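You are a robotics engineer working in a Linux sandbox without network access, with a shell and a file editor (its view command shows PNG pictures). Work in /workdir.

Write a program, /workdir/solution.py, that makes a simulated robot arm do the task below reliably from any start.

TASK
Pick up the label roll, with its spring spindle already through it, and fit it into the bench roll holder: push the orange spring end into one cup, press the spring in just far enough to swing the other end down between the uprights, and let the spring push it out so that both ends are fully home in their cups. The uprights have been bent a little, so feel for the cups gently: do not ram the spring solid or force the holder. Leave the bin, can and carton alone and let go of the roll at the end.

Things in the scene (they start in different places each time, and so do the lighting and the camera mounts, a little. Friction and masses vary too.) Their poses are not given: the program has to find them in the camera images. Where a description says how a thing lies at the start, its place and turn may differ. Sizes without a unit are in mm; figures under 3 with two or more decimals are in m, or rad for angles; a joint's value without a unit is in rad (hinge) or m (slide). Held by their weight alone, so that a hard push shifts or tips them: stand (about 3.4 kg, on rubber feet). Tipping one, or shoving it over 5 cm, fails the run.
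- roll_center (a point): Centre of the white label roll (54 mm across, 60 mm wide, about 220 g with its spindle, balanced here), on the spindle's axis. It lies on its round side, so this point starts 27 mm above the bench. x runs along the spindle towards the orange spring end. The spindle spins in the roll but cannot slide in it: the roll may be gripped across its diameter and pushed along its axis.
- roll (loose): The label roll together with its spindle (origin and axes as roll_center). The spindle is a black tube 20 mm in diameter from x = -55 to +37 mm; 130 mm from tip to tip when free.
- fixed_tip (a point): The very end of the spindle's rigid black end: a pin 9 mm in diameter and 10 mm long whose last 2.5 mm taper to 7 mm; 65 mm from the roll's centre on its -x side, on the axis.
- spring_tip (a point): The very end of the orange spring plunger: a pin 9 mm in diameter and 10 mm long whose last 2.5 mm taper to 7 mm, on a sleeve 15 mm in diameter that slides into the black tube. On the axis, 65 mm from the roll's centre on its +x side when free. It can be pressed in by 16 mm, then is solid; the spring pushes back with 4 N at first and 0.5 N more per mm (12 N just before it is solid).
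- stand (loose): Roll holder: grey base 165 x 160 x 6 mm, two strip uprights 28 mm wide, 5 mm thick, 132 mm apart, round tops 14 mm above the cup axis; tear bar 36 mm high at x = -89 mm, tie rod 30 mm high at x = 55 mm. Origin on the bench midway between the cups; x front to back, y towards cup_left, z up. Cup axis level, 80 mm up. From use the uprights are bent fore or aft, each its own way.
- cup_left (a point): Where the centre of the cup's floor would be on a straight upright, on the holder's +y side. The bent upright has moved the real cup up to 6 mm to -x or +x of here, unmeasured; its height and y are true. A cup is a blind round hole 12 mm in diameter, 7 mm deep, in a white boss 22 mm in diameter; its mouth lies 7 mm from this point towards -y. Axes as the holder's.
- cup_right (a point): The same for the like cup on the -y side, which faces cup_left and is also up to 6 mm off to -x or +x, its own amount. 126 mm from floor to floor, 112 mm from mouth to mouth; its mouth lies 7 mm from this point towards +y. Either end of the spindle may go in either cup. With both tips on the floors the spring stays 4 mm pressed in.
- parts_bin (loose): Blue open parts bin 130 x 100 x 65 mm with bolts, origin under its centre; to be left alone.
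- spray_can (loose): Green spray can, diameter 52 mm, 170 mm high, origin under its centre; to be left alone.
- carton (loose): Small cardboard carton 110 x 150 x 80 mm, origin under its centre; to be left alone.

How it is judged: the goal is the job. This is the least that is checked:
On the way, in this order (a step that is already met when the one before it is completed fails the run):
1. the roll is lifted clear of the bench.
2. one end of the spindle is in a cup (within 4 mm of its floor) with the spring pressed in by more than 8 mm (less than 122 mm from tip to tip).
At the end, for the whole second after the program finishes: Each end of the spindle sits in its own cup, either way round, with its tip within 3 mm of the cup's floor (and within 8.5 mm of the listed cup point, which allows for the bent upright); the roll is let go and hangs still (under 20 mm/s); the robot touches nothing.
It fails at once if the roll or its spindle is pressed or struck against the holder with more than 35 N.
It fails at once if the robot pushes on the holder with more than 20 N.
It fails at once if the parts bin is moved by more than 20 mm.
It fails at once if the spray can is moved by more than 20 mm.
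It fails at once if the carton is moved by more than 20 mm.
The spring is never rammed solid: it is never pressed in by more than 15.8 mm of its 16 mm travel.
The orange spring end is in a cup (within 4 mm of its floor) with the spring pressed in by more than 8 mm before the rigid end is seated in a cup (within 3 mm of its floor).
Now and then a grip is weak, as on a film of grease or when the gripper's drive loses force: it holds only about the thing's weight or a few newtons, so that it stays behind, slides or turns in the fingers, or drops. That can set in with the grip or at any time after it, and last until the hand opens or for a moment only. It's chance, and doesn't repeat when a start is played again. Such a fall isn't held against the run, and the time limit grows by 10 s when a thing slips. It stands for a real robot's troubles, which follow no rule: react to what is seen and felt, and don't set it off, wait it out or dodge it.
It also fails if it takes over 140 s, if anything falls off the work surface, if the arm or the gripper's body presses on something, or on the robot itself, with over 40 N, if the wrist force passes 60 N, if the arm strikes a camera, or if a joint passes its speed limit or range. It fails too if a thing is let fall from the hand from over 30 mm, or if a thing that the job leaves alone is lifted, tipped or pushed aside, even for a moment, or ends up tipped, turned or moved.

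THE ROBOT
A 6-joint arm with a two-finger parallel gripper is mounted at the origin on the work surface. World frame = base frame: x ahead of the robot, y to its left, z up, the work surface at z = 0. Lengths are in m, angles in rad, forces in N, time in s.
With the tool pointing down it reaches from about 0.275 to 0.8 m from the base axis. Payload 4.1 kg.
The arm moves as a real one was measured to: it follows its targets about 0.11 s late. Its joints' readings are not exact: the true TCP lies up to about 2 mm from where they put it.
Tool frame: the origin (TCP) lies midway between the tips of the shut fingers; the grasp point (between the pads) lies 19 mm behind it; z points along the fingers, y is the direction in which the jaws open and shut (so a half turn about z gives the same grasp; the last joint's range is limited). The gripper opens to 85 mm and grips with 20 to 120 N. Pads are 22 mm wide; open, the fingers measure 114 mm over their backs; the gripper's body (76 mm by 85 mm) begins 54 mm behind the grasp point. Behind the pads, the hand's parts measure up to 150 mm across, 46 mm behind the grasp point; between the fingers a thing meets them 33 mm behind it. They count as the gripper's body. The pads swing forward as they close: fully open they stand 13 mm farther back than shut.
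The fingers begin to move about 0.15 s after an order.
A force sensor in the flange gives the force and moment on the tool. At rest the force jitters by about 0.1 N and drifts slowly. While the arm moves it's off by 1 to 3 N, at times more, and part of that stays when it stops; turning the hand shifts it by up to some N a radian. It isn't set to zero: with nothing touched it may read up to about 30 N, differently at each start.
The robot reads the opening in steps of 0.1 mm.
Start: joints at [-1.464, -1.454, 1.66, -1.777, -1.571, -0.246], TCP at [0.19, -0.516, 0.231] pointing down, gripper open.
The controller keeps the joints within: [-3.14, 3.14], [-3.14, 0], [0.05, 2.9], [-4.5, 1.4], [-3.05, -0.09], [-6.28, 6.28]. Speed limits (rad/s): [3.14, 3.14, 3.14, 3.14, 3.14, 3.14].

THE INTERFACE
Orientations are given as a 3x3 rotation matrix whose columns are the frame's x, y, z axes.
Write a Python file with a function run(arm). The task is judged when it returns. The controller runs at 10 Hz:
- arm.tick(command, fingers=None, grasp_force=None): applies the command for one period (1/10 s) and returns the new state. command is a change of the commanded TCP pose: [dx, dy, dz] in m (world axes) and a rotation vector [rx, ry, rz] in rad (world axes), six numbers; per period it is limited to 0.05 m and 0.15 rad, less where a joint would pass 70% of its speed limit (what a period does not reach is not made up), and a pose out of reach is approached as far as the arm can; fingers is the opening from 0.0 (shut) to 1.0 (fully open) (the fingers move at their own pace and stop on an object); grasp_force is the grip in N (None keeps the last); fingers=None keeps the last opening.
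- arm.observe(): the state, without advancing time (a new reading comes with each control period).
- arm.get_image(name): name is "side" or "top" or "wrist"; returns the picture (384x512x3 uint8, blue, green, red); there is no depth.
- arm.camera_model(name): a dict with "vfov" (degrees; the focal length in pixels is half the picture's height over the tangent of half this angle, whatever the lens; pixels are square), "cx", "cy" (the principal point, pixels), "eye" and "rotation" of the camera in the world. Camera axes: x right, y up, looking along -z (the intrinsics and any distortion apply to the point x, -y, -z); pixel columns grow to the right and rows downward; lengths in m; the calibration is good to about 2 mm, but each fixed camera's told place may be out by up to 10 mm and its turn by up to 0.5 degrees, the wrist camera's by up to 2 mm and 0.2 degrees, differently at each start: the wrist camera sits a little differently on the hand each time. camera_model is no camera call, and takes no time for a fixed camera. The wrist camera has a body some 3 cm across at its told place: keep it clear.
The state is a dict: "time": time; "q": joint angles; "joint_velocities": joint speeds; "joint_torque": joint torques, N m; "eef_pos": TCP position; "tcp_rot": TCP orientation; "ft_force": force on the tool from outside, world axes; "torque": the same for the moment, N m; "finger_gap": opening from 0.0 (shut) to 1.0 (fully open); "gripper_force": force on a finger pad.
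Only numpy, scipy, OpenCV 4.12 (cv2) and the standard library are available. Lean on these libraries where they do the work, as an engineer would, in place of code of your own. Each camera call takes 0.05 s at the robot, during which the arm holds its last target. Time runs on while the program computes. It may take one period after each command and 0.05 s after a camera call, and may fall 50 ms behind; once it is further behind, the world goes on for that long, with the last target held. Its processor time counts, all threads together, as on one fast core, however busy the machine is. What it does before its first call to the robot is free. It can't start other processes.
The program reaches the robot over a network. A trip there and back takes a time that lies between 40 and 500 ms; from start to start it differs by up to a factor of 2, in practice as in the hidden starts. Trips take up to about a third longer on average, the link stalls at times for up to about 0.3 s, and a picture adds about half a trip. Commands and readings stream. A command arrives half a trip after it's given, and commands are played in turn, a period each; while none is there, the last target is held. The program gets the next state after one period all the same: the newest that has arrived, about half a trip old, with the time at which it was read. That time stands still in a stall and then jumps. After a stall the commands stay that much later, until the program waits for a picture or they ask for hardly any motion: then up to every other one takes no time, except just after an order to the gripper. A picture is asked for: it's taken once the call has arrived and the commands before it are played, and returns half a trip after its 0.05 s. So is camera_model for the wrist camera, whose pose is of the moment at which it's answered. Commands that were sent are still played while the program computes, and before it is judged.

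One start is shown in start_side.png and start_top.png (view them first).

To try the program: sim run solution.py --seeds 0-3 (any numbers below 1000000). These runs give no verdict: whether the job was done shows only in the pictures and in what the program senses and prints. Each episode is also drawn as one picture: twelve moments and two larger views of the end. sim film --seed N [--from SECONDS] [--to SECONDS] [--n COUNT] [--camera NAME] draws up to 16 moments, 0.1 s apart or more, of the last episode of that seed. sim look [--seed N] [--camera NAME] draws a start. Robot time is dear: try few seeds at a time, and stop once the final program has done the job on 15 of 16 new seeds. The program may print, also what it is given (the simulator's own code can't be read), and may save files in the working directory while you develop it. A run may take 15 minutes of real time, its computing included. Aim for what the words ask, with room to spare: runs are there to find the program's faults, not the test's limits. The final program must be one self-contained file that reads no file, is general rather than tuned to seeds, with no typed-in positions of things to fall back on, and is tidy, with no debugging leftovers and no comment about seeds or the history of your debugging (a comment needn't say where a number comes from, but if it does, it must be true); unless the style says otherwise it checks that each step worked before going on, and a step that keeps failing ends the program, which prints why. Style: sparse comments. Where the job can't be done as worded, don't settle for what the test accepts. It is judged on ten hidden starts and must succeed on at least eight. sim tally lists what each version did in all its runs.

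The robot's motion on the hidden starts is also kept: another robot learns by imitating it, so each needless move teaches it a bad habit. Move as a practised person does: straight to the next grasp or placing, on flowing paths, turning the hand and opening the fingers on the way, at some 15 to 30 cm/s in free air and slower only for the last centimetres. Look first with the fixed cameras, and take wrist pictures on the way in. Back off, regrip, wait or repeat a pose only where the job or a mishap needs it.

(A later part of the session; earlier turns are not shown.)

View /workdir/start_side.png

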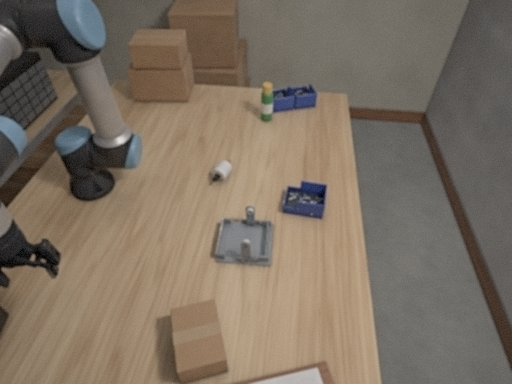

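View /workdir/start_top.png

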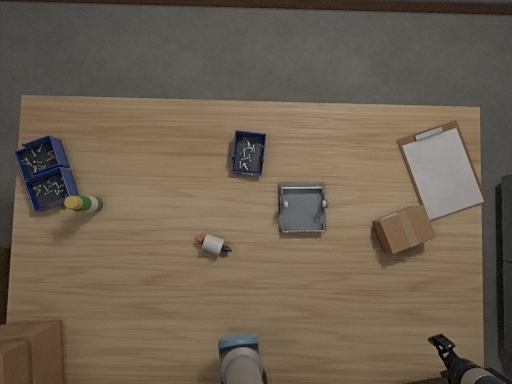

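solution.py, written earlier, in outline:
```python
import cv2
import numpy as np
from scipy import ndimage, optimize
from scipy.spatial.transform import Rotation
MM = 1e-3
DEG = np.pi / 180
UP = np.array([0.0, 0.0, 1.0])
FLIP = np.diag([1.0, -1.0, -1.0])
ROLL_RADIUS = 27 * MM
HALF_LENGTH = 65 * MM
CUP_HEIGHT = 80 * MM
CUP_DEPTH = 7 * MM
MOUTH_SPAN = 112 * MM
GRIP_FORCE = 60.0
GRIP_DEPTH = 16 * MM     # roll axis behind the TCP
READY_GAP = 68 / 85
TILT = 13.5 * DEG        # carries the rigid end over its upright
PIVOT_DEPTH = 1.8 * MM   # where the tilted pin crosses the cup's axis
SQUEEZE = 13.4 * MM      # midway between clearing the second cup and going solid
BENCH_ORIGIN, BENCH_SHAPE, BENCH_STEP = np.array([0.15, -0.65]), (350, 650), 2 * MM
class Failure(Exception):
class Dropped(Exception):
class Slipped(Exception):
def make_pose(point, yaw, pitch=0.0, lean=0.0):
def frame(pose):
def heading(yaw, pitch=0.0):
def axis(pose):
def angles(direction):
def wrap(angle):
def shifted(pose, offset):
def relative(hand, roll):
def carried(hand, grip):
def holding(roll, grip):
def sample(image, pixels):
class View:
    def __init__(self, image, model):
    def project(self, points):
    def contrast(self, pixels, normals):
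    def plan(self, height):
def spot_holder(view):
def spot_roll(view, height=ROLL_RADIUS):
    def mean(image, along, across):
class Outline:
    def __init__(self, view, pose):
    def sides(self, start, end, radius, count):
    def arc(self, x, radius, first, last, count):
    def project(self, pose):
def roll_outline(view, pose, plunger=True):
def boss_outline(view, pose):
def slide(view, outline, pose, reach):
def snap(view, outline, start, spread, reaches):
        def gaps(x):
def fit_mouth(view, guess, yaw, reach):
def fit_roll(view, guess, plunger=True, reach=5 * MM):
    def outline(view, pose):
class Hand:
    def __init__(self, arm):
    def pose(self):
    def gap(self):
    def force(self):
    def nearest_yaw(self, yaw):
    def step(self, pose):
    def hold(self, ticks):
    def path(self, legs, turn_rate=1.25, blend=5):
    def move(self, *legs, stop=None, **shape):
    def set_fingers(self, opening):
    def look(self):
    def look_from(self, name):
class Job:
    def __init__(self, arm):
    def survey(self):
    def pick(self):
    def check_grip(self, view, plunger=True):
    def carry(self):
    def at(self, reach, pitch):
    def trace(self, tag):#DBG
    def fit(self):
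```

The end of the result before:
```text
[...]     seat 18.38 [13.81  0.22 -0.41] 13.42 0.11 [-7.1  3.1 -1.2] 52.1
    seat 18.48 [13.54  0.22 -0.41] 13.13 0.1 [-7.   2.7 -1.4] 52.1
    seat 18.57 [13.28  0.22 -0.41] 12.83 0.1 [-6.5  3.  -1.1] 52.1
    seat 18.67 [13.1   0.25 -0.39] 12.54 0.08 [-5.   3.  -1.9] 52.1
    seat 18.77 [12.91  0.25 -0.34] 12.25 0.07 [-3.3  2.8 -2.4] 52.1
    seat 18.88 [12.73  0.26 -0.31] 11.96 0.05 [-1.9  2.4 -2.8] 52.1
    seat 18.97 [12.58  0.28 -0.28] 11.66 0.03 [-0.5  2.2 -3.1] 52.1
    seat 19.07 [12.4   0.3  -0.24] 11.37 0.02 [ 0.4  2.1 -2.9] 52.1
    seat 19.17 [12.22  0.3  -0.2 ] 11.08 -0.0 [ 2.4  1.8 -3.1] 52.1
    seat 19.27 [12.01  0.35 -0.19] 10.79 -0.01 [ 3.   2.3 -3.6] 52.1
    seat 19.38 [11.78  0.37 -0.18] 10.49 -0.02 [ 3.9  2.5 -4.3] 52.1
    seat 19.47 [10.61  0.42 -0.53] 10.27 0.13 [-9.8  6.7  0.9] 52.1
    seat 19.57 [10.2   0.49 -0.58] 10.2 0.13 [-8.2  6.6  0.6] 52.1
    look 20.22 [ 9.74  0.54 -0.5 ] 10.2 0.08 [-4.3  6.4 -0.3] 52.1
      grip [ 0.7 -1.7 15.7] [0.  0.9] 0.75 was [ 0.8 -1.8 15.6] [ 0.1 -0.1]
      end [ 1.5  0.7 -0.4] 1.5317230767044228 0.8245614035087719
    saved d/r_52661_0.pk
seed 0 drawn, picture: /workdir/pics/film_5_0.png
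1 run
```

```bash
cd /workdir; cat > replay.py <<'E'
import pickle,sys,cv2,numpy as np, io, contextlib
import solution as S
np.set_printoptions(precision=2,suppress=True,linewidth=200)
def views(f):
    ev=pickle.load(open(f,'rb')); cam=[e[1] for e in ev if e[0]=='cam' and e[2]=='wrist'][0]
    s0=[e[1] for e in ev if e[0]=='observe'][0]; B=s0['tcp_rot'].T; ce=B@(cam['eye']-s0['eef_pos']); cr=B@cam['rotation']
    out=[]
    for i,e in enumerate(ev):
        if e[0]=='img' and e[2]=='wrist':
            s=ev[i+1][1]; R=s['tcp_rot']; v=S.View(e[1],dict(cam,eye=s['eef_pos']+R@ce,rotation=R@cr))
            v.hand=np.r_[s['eef_pos'],S.Rotation.from_matrix(R@S.FLIP).as_euler('ZYX')]; v.state=s; out.append(v)
    return out
class Arm:
    def __init__(s,f): s.ev=pickle.load(open(f,'rb')); s.i=0; s.last=None
    def nxt(s,k):
        j=s.i
        while s.ev[j][0]!=k: j+=1
        s.i=j+1; return s.ev[j][1]
    def tick(s,*a):
        if s.ev[s.i][0]=='tick': s.last=s.nxt('tick')
        return s.last
    def observe(s): s.last=s.nxt('observe'); return s.last
    def get_image(s,n): return s.nxt('img')
    def camera_model(s,n): return s.nxt('cam')
def draw(v,items,box,k=3):
    x0,y0,x1,y1=box
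    im=cv2.resize(v.image[y0:y1,x0:x1],None,fx=k,fy=k,interpolation=cv2.INTER_CUBIC)
    for px in items:
        for p in px: cv2.circle(im,tuple(np.round((p-[x0,y0]+.5)*k-.5).astype(int)),1,(0,255,0),-1)
    return im
def overlay(f):
    fits={}; snap=S.snap
    def spy(view,outline,*a):
        r=snap(view,outline,*a); fits.setdefault(id(view),(view,{}))[1][outline is S.boss_outline]=outline(view,r[0]).project(r[0])[0]; return r
    S.snap=spy
    try:
        with contextlib.redirect_stdout(io.StringIO()): S.run(Arm(f))
    except Exception as e: print('replay ended',repr(e))
    S.snap=snap
    return list(fits.values())
if __name__=='__main__':
    ims=[draw(v,it.values(),(215,20,405,300)) for v,it in overlay(sys.argv[1])]
    while len(ims)%3: ims.append(ims[0]*0)
    cv2.imwrite('m.png',np.vstack([np.hstack(ims[i:i+3]) for i in range(0,len(ims),3)]))
E
python3 replay.py d/r_52661_0.pk
```

View /workdir/m.png

View /workdir/pics/film_5_0.png

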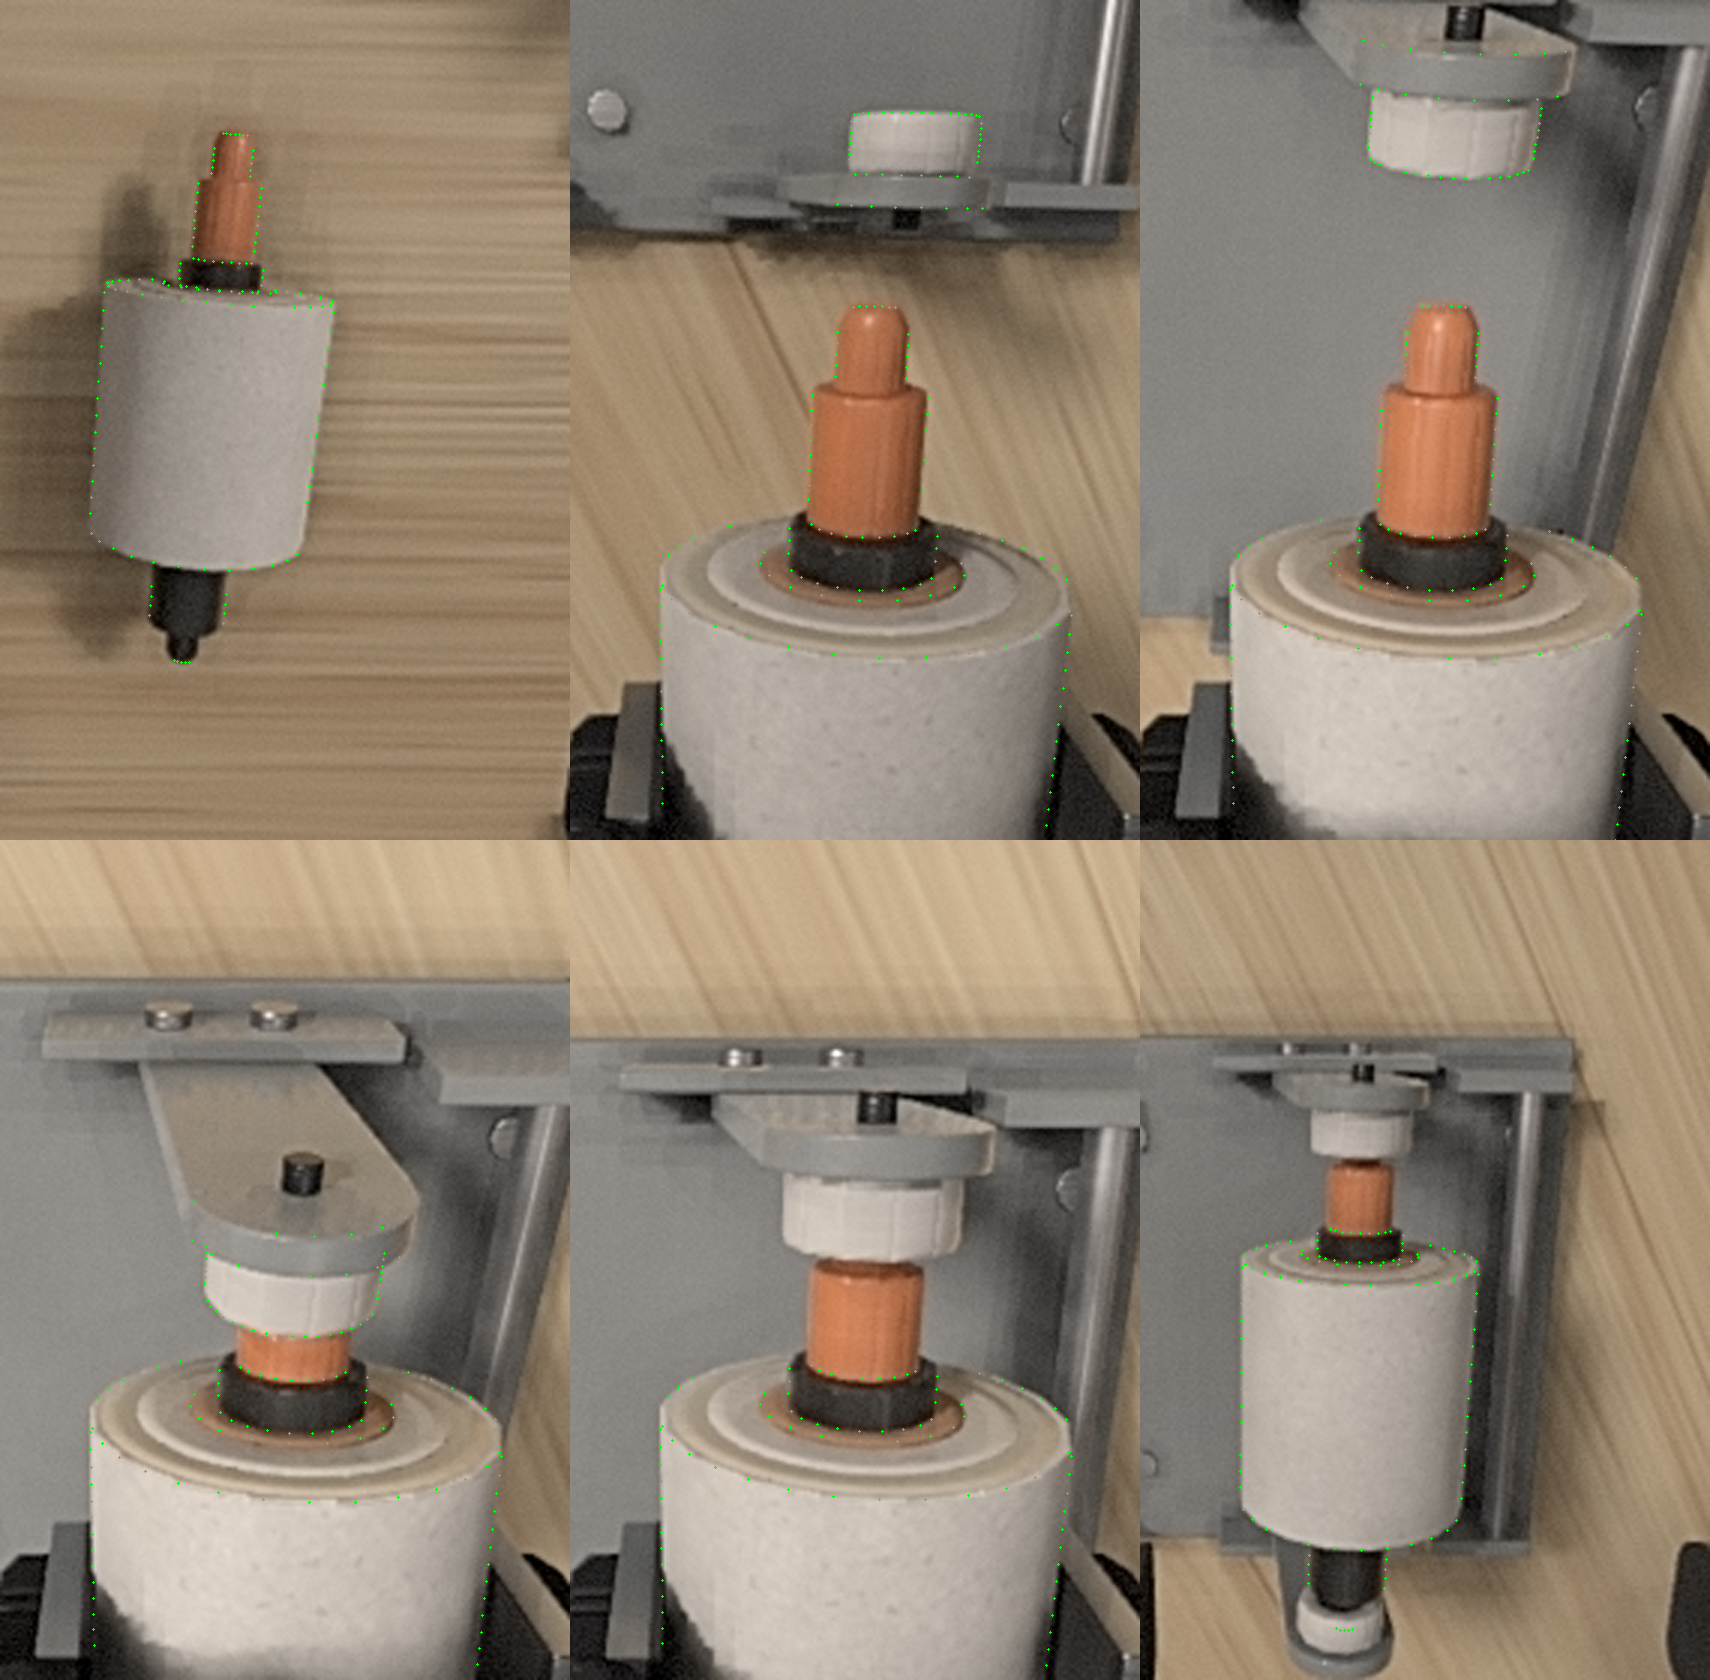

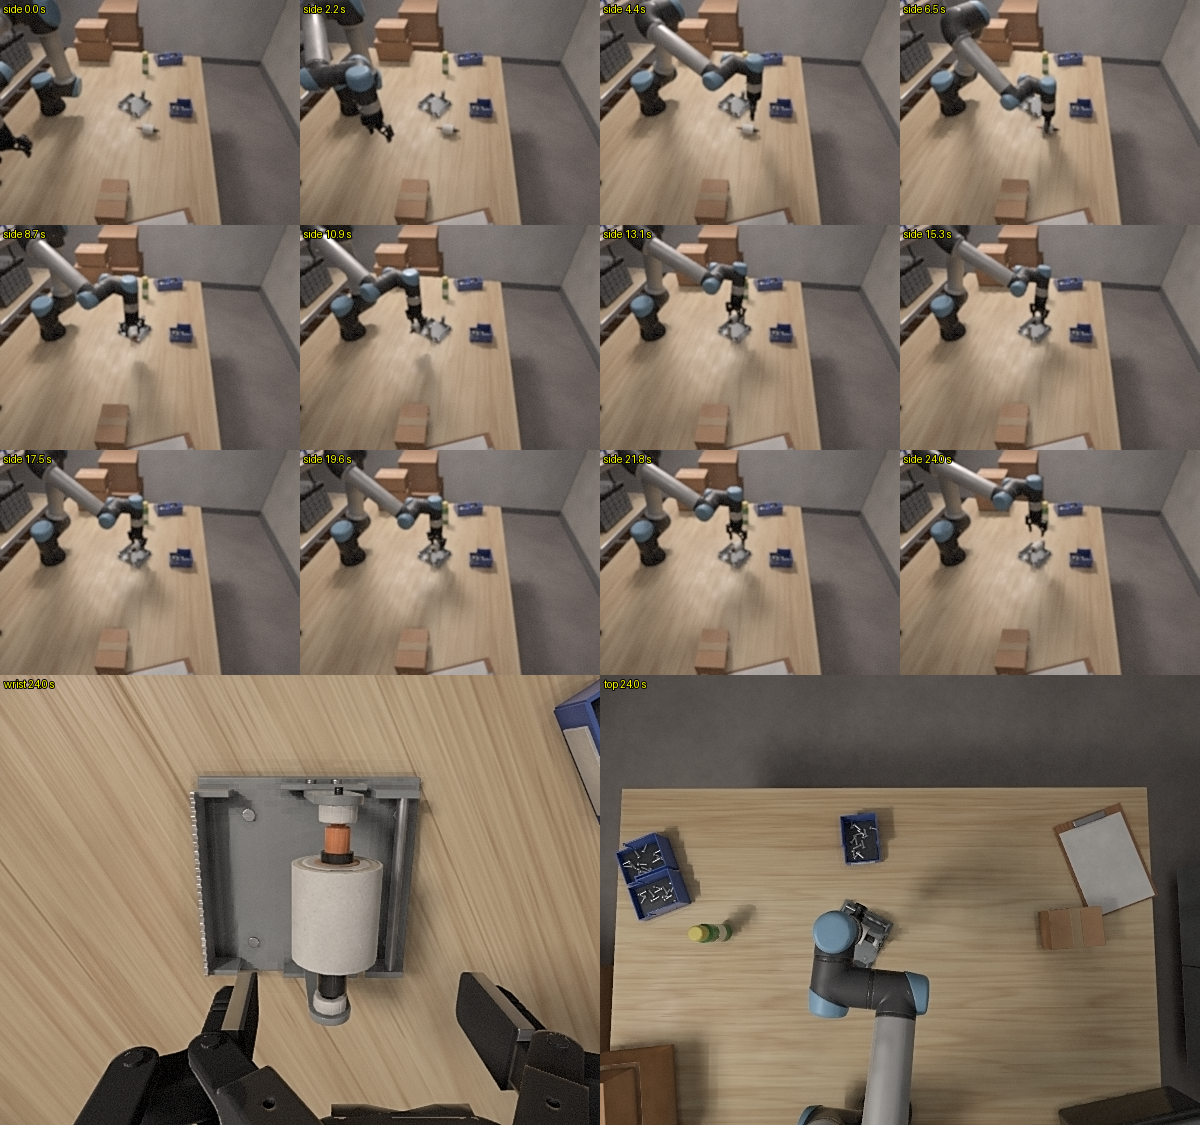

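```bash
cd /workdir; cat > probe.txt <<'E'

def _probe(self, make, tag):
    hand=self.hand; res={}
    hand.move((make(0,0),0.01),blend=3); hand.hold(8)
    Y=frame(make_pose(np.zeros(3),self.yaw))[:,1]
    o=np.zeros(2)
    for k,dirn in ((0,Y),(1,UP),(0,Y)):
        e=[]
        f0=hand.force
        for sg in (1,-1):
            x=o.copy(); hist=[]
            for i in range(36):
                x[k]+=sg*0.14*MM; hand.step(make(*x))
                r=carried(hand.pose,self.grip); p=r[:3]+(1 if tag=='tip' else -1)*HALF_LENGTH*axis(r)
                c=carried(make(0,0)+self.sag,self.grip); c=c[:3]+(1 if tag=='tip' else -1)*HALF_LENGTH*axis(c)
                f=(hand.force-self.zero)@dirn; hist.append((round((p-c)@dirn/MM,1),round(f,1)))
                if -sg*f>5.5: break
            print(tag,k,sg,' '.join('%.1f:%.1f'%h for h in hist[3::2]+hist[-1:]))
            e.append(hist[-1][0])
            hand.move((make(*o),0.01),blend=3); hand.hold(4)
        o[k]=np.mean(e)*MM
        hand.move((make(*o),0.01),blend=3); hand.hold(2)
    print(tag,'centre',o/MM)
    return o
def _fit(self):
    hand=self.hand; floor=CUP_DEPTH-PIVOT_DEPTH
    Y=frame(make_pose(np.zeros(3),self.yaw))[:,1]
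    hand.move((self.at(-5*MM,TILT),0.06),(self.at(2.5*MM,TILT),0.015),blend=3)
    _probe(self,lambda y,z: shifted(self.at(2.5*MM,TILT),y*Y+z*UP),'tip')
    hand.move((self.at(2.5*MM,TILT),0.01),(self.at(floor-0.7*MM+SQUEEZE,TILT),0.015),blend=3)
    view=hand.look(); self.check_grip(view,False); fit_mouth(view,self.front,self.yaw,4*MM)
    reach=floor-0.5*MM+SQUEEZE
    hand.move(*[(self.at(reach,p),0.02) for p in np.linspace(TILT,0,5)[1:]])
    hand.move((self.at(floor+5.5*MM,0),0.003),blend=3)
    view=hand.look(); self.check_grip(view,False); fit_mouth(view,self.front,self.yaw,4*MM)
    def make(y,z):
        yaw=self.yaw; self.yaw=yaw-y/0.119; p=self.at(floor+5.5*MM,z/0.119); self.yaw=yaw; return p
    _probe(self,make,'tail')
    view=hand.look(); self.check_grip(view,False)
    hand.loaded=False; hand.set_fingers(0.9); hand.move((shifted(hand.target,0.1*UP),0.2))
    view=hand.look()
    roll,share=fit_roll(view,make_pose((self.front+self.rear)/2,self.yaw),False)
    print("  end",np.round(frame(roll).T@(roll[:3]-(self.front+self.rear)/2)/MM,1),(roll[3]-self.yaw)/DEG,roll[4]/DEG,share)
Job.fit=_fit
E
cat solution.py probe.txt wrap.txt > dev.py; sim run dev.py --seeds 0-2
```

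```text
seed 0: stopped at 6.73 s: the program stopped with an error, or used up its computing time (6.73 s, 0.18 s of it while the program computed)
  peaks (forces smoothed over 0.04 s; joint_speed as a share of its limit): {'wrist_N': 7.09, 'joint_speed': 0.47}
  printed:
    Traceback (most recent call last):
      File "/workdir/dev.py", line 554, in run
        try: _run(r)
             ~~~~^^^
      File "/workdir/dev.py", line 493, in run
        job.carry()
        ~~~~~~~~~^^
      File "/workdir/dev.py", line 438, in carry
        hand.move((shifted(hand.target, 10 * MM * UP), 0.08), (lifted, 0.25), (behind, 0.28))
        ~~~~~~~~~^^^^^^^^^^^^^^^^^^^^^^^^^^^^^^^^^^^^^^^^^^^^^^^^^^^^^^^^^^^^^^^^^^^^^^^^^^^^
      File "/workdir/dev.py", line 361, in move
        self.step(pose)
        ~~~~~~~~~^^^^^^
      File "/workdir/dev.py", line 338, in step
        raise Dropped
    program.Dropped
      roll [-6.1 -0.3 -1.6] 0.5 0.8299319727891157
    saved d/r_52661_1.pk
seed 1: ran (73.68 s, 0.28 s of it while the program computed)
  peaks (forces smoothed over 0.04 s; joint_speed as a share of its limit): {'wrist_N': 11.7, 'joint_speed': 0.55}
  printed:
      roll [  9.9 -10.6  -1.8] 0.1 0.7482993197278912
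      grip [ 1.1  0.4 15.4] [0.2 0.6] 0.79 was [ 0.1  0.1 15.7] [-0. -0.]
      mouth [ 7.9 -2.1  0. ] -2.1 0.8
      grip [ 1.1  0.4 15.4] [0.4 0.5] 0.79 was [ 1.1  0.4 15.7] [ 0.2 -0. ]
      mouth [5.6 3.  0. ] -1.7 0.8
      span 112.0560775161935
    tip 0 1 0.0:0.5 0.2:0.5 0.4:0.5 0.7:0.0 1.0:-0.3 1.3:-0.2 1.5:-0.7 1.7:-1.2 2.0:-1.6 2.2:-2.6 2.4:-3.1 2.6:-3.5 2.8:-4.2 3.0:-4.8 3.2:-5.8 3.2:-5.8
    tip 0 -1 0.0:0.6 -0.1:0.8 -0.4:1.2 -0.6:1.8 -0.8:2.4 -1.0:2.6 -1.3:3.1 -1.4:3.9 -1.6:4.9 -1.8:5.5 -1.8:5.5
    tip 1 1 -0.0:-0.1 0.2:-0.5 0.4:-0.7 0.7:-0.7 1.0:-0.7 1.3:-0.7 1.6:-0.9 1.8:-0.9 2.1:-1.6 2.3:-1.8 2.6:-2.2 2.8:-3.0 3.0:-3.3 3.3:-3.8 3.5:-4.9 3.8:-5.2 4.0:-5.9 4.0:-5.9
    tip 1 -1 -0.0:-0.4 -0.2:-0.4 -0.4:0.2 -0.7:0.3 -0.9:0.9 -1.2:1.5 -1.4:2.0 -1.6:2.8 -1.9:3.4 -2.1:4.0 -2.4:4.8 -2.6:5.0 -2.8:5.4 -2.9:5.7
    tip 0 1 0.7:0.0 0.9:0.2 1.1:0.0 1.4:-0.2 1.7:-0.4 1.9:-1.1 2.1:-1.5 2.3:-2.3 2.5:-3.1 2.7:-3.7 2.9:-4.6 3.1:-5.3 3.2:-5.7
    tip 0 -1 0.7:0.3 0.5:0.5 0.2:0.8 -0.0:0.5 -0.3:0.5 -0.6:0.8 -0.8:1.6 -1.0:2.4 -1.2:3.1 -1.4:3.7 -1.6:4.8 -1.8:5.6 -1.8:5.6
    tip centre [0.7  0.55]
      grip [ 0.9  0.2 15. ] [ 0.6 -0.2] 0.75 was [ 1.1  0.4 15.7] [ 0.4 -0. ]
      mouth [0.4 0.3 0. ] -3.4 0.58
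      grip [ 0.9  0.2 15. ] [ 0.5 -0.4] 0.79 was [ 1.1  0.4 15.7] [ 0.4 -0. ]
      mouth [ 0.4 -0.4  0. ] -1.3 0.58
    tail 0 1 0.5:4.4 0.7:4.0 0.9:2.8 1.1:2.6 1.3:1.8 1.5:1.5 1.8:1.0 2.0:1.2 2.3:1.3 2.6:1.2 2.9:1.1 3.2:1.1 3.5:1.1 3.7:1.3 4.0:0.9 4.2:-0.3 4.4:-1.1 4.4:-1.1
    tail 0 -1 0.5:4.8 0.4:5.2 0.2:5.6
    tail 1 1 -0.2:1.7 0.0:1.3 0.3:1.8 0.6:1.5 0.9:1.8 1.2:1.9 1.4:1.0 1.6:0.1 1.8:-0.6 2.1:-2.3 2.3:-3.0 2.5:-4.0 2.7:-5.5 2.8:-5.9
    tail 1 -1 -0.1:2.3 -0.3:2.4 -0.6:2.0 -0.9:1.7 -1.1:2.5 -1.4:3.3 -1.6:4.4 -1.8:5.2 -1.9:5.6
    tail 0 1 2.5:0.9 2.7:1.1 3.0:0.9 3.2:1.4 3.5:1.6 3.8:1.4 4.0:0.8 4.2:-0.1 4.4:-0.8 4.6:-1.7 4.8:-2.7 5.0:-3.4 5.2:-4.5 5.4:-5.7 5.4:-5.7
    tail 0 -1 2.5:1.5 2.3:1.7 2.0:1.0 1.7:1.0 1.4:1.3 1.2:1.5 1.0:2.5 0.8:3.3 0.6:3.8 0.4:4.9 0.2:5.7 0.2:5.7
    tail centre [2.8  0.45]
      grip [ 0.9  0.2 14.9] [ 0.6 -0.4] 0.82 was [ 1.1  0.4 15.7] [ 0.4 -0. ]
      end [ 1.1  1.3 -1. ] -1.1835148486687588 0.4267152643062814 0.7807017543859649
    saved d/r_50327_0.pk
seed 2: ran (74.27 s, 0.17 s of it while the program computed)
  peaks (forces smoothed over 0.04 s; joint_speed as a share of its limit): {'wrist_N': 12.37, 'joint_speed': 0.27}
  printed:
      roll [-2.1 -2.  -1.3] -0.2 0.9047619047619048
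      grip [ 0.9 -1.7 14.6] [ 0.6 -0.6] 0.82 was [ 0.1  0.2 15.7] [-0. -0.]
      mouth [ 8.5 -7.6  0. ] -1.0 0.7
      grip [ 0.7 -1.8 14.6] [0.4 0.3] 0.82 was [ 0.9 -1.7 15.7] [ 0.6 -0. ]
      mouth [1.7 0.  0. ] -0.4 0.88
      span 112.68980780684998
    tip 0 1 0.0:-0.2 0.1:0.1 0.3:0.0 0.6:-0.1 0.9:-0.3 1.2:0.5 1.4:0.0 1.7:-0.6 1.9:-1.5 2.1:-2.2 2.3:-3.0 2.5:-3.5 2.6:-4.1 2.8:-5.0 3.0:-5.8 3.0:-5.8
    tip 0 -1 -0.0:0.5 -0.1:0.5 -0.3:0.9 -0.6:0.8 -0.8:1.5 -1.0:2.4 -1.2:3.0 -1.4:3.5 -1.6:4.5 -1.8:5.0 -1.9:5.6
    tip 1 1 0.0:-0.0 0.1:-0.1 0.3:-0.2 0.6:-0.0 0.9:0.1 1.2:0.0 1.5:0.1 1.7:-0.3 2.0:-0.8 2.2:-1.4 2.5:-1.8 2.7:-2.7 2.9:-3.5 3.2:-3.9 3.4:-4.6 3.7:-4.5 3.9:-5.3 3.9:-5.3
    tip 1 -1 0.0:-0.0 -0.1:-0.1 -0.3:0.0 -0.6:0.5 -0.8:0.7 -1.1:1.4 -1.3:1.9 -1.6:2.7 -1.9:3.3 -2.1:3.7 -2.3:4.7 -2.6:5.2 -2.8:5.7 -2.8:5.7
    tip 0 1 0.5:0.4 0.6:0.2 0.9:0.3 1.2:0.4 1.5:0.6 1.7:0.0 1.9:-0.5 2.1:-1.5 2.3:-2.0 2.5:-2.9 2.7:-4.0 2.9:-5.0 3.0:-6.0 3.0:-6.0
    tip 0 -1 0.5:-0.2 0.5:-0.0 0.2:0.1 -0.1:0.4 -0.3:0.2 -0.6:0.1 -0.8:0.8 -1.0:1.5 -1.2:2.2 -1.4:3.0 -1.6:3.6 -1.8:4.3 -2.0:5.4 -2.1:5.5
    tip centre [0.45 0.55]
      grip [ 0.3 -1.7 14.9] [0.5 0.7] 0.79 was [ 0.7 -1.8 15.7] [ 0.4 -0. ]
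      mouth [-0.8  0.6  0. ] 0.2 0.66
      grip [ 0.5 -1.7 14.6] [ 0.3 -0.2] 0.87 was [ 0.7 -1.8 15.7] [ 0.4 -0. ]
      mouth [-0.8  0.1  0. ] -0.4 0.84
    tail 0 1 0.4:3.0 0.4:2.6 0.6:2.6 0.9:1.9 1.1:1.1 1.3:1.0 1.6:0.9 1.9:1.3 2.2:0.8 2.5:1.2 2.7:1.3 3.0:1.2 3.3:1.1 3.6:0.4 3.8:0.1 4.0:-1.0 4.2:-1.9 4.2:-1.9
    tail 0 -1 0.4:3.4 0.3:3.7 0.1:4.8 -0.1:5.7 -0.1:5.7
    tail 1 1 -0.2:-0.2 -0.1:0.2 0.1:-0.1 0.4:-0.1 0.7:0.6 1.0:0.3 1.2:-0.9 1.5:-2.3 1.7:-3.1 1.9:-4.6 2.1:-5.3 2.3:-6.5
    tail 1 -1 -0.2:0.3 -0.3:0.0 -0.5:0.0 -0.8:-0.1 -1.1:-0.4 -1.4:0.8 -1.6:2.1 -1.8:3.0 -2.0:4.4 -2.3:5.5 -2.4:5.8
    tail 0 1 2.2:0.6 2.3:0.6 2.5:0.7 2.8:1.1 3.1:0.9 3.4:1.0 3.6:0.3 3.8:-0.7 4.0:-1.8 4.2:-2.6 4.5:-3.2 4.6:-4.1 4.8:-5.0 5.0:-5.9
    tail 0 -1 2.2:1.1 2.1:1.3 1.8:0.8 1.5:0.7 1.3:0.8 1.0:1.2 0.8:1.9 0.6:2.7 0.4:3.3 0.1:4.7 -0.1:5.5 -0.2:6.2
    tail centre [ 2.4  -0.05]
      grip [ 0.4 -1.7 14.6] [ 0.4 -0.1] 0.89 was [ 0.7 -1.8 15.7] [ 0.4 -0. ]
      end [ 1.1  0.7 -2. ] -1.1587586588088161 0.8678489743114141 0.8596491228070176
    saved d/r_51804_0.pk
seed 0 drawn, picture: /workdir/pics/film_8_0.png
seed 1 drawn, picture: /workdir/pics/film_8_1.png
seed 2 drawn, picture: /workdir/pics/film_8_2.png
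3 run
```

```bash
cd /workdir; cat > t6.py <<'E'
from replay import *
from solution import *
rows=[]
for f in ['d/r_52661_0.pk','d/r_51804_0.pk']:
    V=views(f); e=V[-1].hand; F=frame(np.r_[0,0,0,e[3],0,0]); c=e[:3]*[1,1,0]
    g=np.moveaxis(np.indices((560,560)),0,-1); g=(280-g)*0.4*MM
    P=c+g[...,:1]*F[:,0]+g[...,1:]*F[:,1]+6*MM*UP
    ims=[sample(v.image,v.project(P)) for v in (V[1],V[2],V[-1])]
    for im in ims:
        for k in range(0,560,70): cv2.line(im,(k,0),(k,559),(0,255,0)); cv2.line(im,(0,k),(559,k),(0,255,0))
    rows.append(np.hstack(ims))
cv2.imwrite('m.png',np.vstack(rows))
ev=pickle.load(open('d/r_52661_1.pk','rb'))
for e in ev[-16:]:
    if e[0]=='tick': s=e[1]; print(s['time'],s['eef_pos']*1e3,s['ft_force'],s['finger_gap']*85,s['gripper_force'],e[3])
E
python3 t6.py
```

View /workdir/m.png

```text
5.1 [ 608.94 -120.27   27.15] [ 12.79   8.23 -32.11] 67.96018735362998 0.0 0.8
5.2083 [ 608.85 -120.25   18.05] [ 13.81   7.43 -31.7 ] 67.96018735362998 0.0 0.0
5.3 [ 608.82 -120.25   13.7 ] [ 14.46   8.26 -31.89] 67.96018735362998 0.0 0.0
5.4 [ 608.84 -120.26   11.62] [ 13.63   8.55 -31.62] 67.96018735362998 0.0 0.0
5.5 [ 608.89 -120.27   11.07] [ 13.63   7.91 -31.34] 67.96018735362998 0.0 0.0
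5.6 [ 608.91 -120.28   10.99] [ 13.72   7.91 -31.12] 57.449648711943794 0.23290512152016163 0.0
5.7083 [ 609.17 -120.51   11.43] [ 13.     7.1  -26.21] 52.074941451990625 61.954425573349 0.0
5.8 [ 609.18 -120.51   11.45] [ 12.88   7.24 -26.43] 52.074941451990625 61.95454716682434 0.0
5.9083 [ 609.15 -120.48   11.41] [ 13.81   7.76 -32.53] 52.79156908665105 33.47185671329498 0.0
6.0 [ 609.06 -120.4    11.16] [ 14.7    7.07 -30.11] 53.26932084309133 15.734030306339264 0.0
6.1083 [ 609.05 -120.4    11.16] [ 14.36   6.95 -30.15] 53.26932084309133 15.344059467315674 0.0
6.2083 [ 608.9  -120.32   11.32] [ 14.21   7.07 -32.7 ] 53.26932084309133 15.12817919254303 0.0
6.3083 [ 608.78 -120.27   13.25] [ 13.39   7.59 -33.34] 53.26932084309133 14.463454484939575 0.0
6.4083 [ 608.7  -120.24   19.46] [ 13.69   7.58 -33.63] 53.26932084309133 12.505082488059998 0.0
6.5 [ 608.82 -120.26   30.83] [ 12.54   7.82 -29.54] 51.11943793911007 8.400198966264725 0.0
6.6 [ 609.04 -120.34   49.22] [ 13.39   7.22 -32.46] 36.78688524590164 0.0 0.0
```

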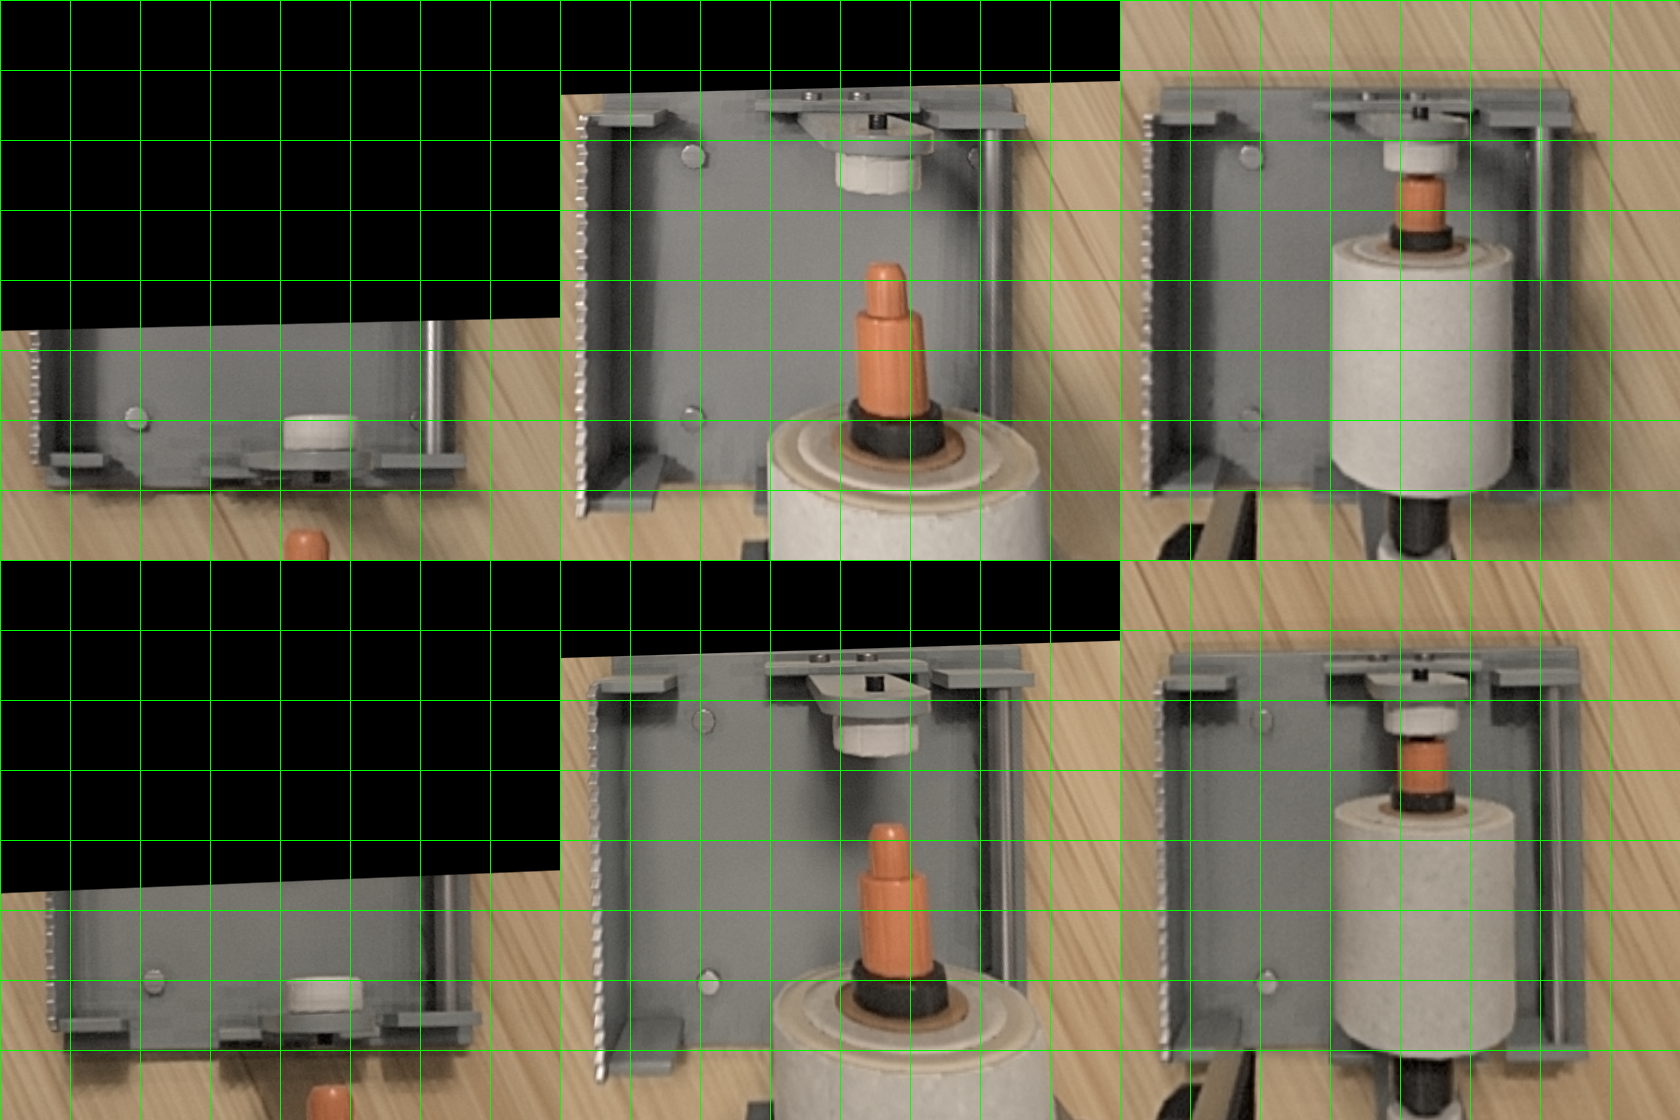

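```bash
cd /workdir; cat > t7.py <<'E'
from replay import *
from solution import *
import glob
def texture(v,P):
    im=sample(v.image,v.project(P)).astype(np.float32); b,g,r=cv2.split(cv2.GaussianBlur(im,(0,0),1.5))
    m=((r-b)/(r+b+10)>0.11)&(g>60)
    m=cv2.erode(m.astype(np.uint8),np.ones((13,13)))
    L=np.log(im.sum(2)+30); t=cv2.GaussianBlur(L,(0,0),1)-cv2.GaussianBlur(L,(0,0),3)
    return np.clip(t,-.03,.03)*m,m.astype(np.float32)
def disc(a,b,show=None):
    F=frame(np.r_[0,0,0,b.hand[3],0,0]); c=a.eye*[1,1,0]
    st=.7*MM; g=np.moveaxis(np.indices((330,560)),0,-1); g=(g-[250,280])*st
    P=c+g[...,:1]*F[:,0]+g[...,1:]*F[:,1]
    (ta,ma),(tb,mb)=texture(a,P),texture(b,P); k=8
    cc=lambda x,y: cv2.matchTemplate(x,y[k:-k,k:-k],cv2.TM_CCORR)
    s=cc(tb,ta)/np.sqrt(cc(tb*tb,ma)*cc(mb,ta*ta)); s=cv2.resize(s,None,fx=10,fy=10,interpolation=cv2.INTER_CUBIC)
    i=np.array(np.unravel_index(s.argmax(),s.shape)); d=((i+.5)/10-.5-k)*st
    base=F.T@(b.eye-a.eye); bt=F.T@(b.hand[:3]-a.hand[:3])
    if show is not None: show.append(np.hstack([ta,tb])*4000+128)
    return d/MM,round(float(s.max()),2),base/MM,'eps',round(d[1]/base[0]/DEG,2),'q6',round(b.state['q'][5],2)
if __name__=='__main__':
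  sh=[]
  for f in sorted(glob.glob('d/a_*')):
    D=pickle.load(open(f,'rb')); V={}
    for p in D['pics']:
        v=View(p['img'],p['m']); v.hand=np.r_[p['pose'],0]; v.state=p['st']; V[p['name']]=v
    for a,b in [('B','near'),('B','fart'),('far','near'),('fart','near'),('B','far'),('roll','low')]: print(f,a,b,*disc(V[a],V[b]))
  for f in sorted(glob.glob('d/r_*')):
    V=views(f)
    if len(V)<3: continue
    print(f,*disc(V[1],V[2],sh)); print(f,'   ',*disc(V[1],V[-1])); print(f,'   ',*disc(V[1],V[-2]))
  cv2.imwrite('m.png',np.vstack(sh))
E
python3 t7.py
```

```text
d/a_434.pk B near [1.09 1.01] 0.83 [141.53  -0.01 -33.28] eps 0.41 q6 -0.81
d/a_434.pk B fart [ 0.24 -0.31] 0.86 [81.54 -0.01 16.73] eps -0.22 q6 -0.9
d/a_434.pk far near [1.71 1.09] 0.87 [111.52   0.01 -73.26] eps 0.56 q6 -0.81
d/a_434.pk fart near [-0.31  1.01] 0.88 [ 59.99   0.   -50.01] eps 0.97 q6 -0.81
d/a_434.pk B far [0.24 0.39] 0.88 [30.   -0.01 39.98] eps 0.74 q6 -1.08
d/a_434.pk roll low [-3.88 -0.31] 0.89 [  20.    0. -119.] eps -0.9 q6 -1.93
d/a_496.pk B near [-1.22  1.71] 0.47 [141.57   0.01 -33.21] eps 0.69 q6 3.51
d/a_496.pk B fart [-0.94  0.46] 0.6 [81.55  0.   16.75] eps 0.32 q6 3.47
d/a_496.pk far near [0.31 0.39] 0.54 [111.59   0.02 -73.22] eps 0.2 q6 3.51
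d/a_496.pk fart near [ 5.85 -1.86] 0.71 [ 60.02   0.01 -49.96] eps -1.77 q6 3.51
d/a_496.pk B far [-1.08  1.09] 0.65 [29.99 -0.   40.01] eps 2.07 q6 3.44
d/a_496.pk roll low [ 1.01 -0.31] 0.89 [  20.   -0. -119.] eps -0.9 q6 3.59
d/a_506.pk B near [5.85 3.25] 0.69 [141.54  -0.03 -33.22] eps 1.32 q6 1.9
d/a_506.pk B fart [4.44 1.79] 0.73 [81.54 -0.01 16.75] eps 1.25 q6 2.02
d/a_506.pk far near [1.01 0.39] 0.79 [111.55  -0.04 -73.23] eps 0.2 q6 1.9
d/a_506.pk fart near [3.11 2.41] 0.86 [ 60.    -0.02 -49.98] eps 2.31 q6 1.9
d/a_506.pk B far [2.49 1.79] 0.82 [29.99  0.01 40.  ] eps 3.41 q6 2.15
d/a_506.pk roll low [ 0.39 -2.56] 0.8 [  20.    0. -119.] eps -7.32 q6 2.73
d/r_50327_0.pk [-3.96  3.11] 0.89 [162.68   5.93 -45.63] eps 1.1 q6 0.31
d/r_50327_0.pk     [-0.38  2.41] 0.76 [158.16   8.35  39.72] eps 0.87 q6 0.32
d/r_50327_0.pk     [0.39 1.79] 0.95 [157.65   8.51 -60.89] eps 0.65 q6 0.32
d/r_51804_0.pk [0.39 1.01] 0.75 [153.92  -8.59 -45.69] eps 0.38 q6 -0.81
d/r_51804_0.pk     [3.11 3.89] 0.79 [151.17  -5.94  39.65] eps 1.47 q6 -0.85
d/r_51804_0.pk     [2.41 3.89] 0.82 [150.77  -5.85 -60.96] eps 1.48 q6 -0.85
d/r_52661_0.pk [3.81 2.41] 0.85 [155.33 -15.91 -45.68] eps 0.89 q6 -1.13
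d/r_52661_0.pk     [3.25 3.81] 0.79 [152.1  -15.46  39.72] eps 1.44 q6 -1.18
d/r_52661_0.pk     [0.94 2.49] 0.83 [151.81 -15.04 -60.97] eps 0.94 q6 -1.18
[ WARN:0@1.980] global loadsave.cpp:1063 imwrite_ Unsupported depth image for selected encoder is fallbacked to CV_8U.
```

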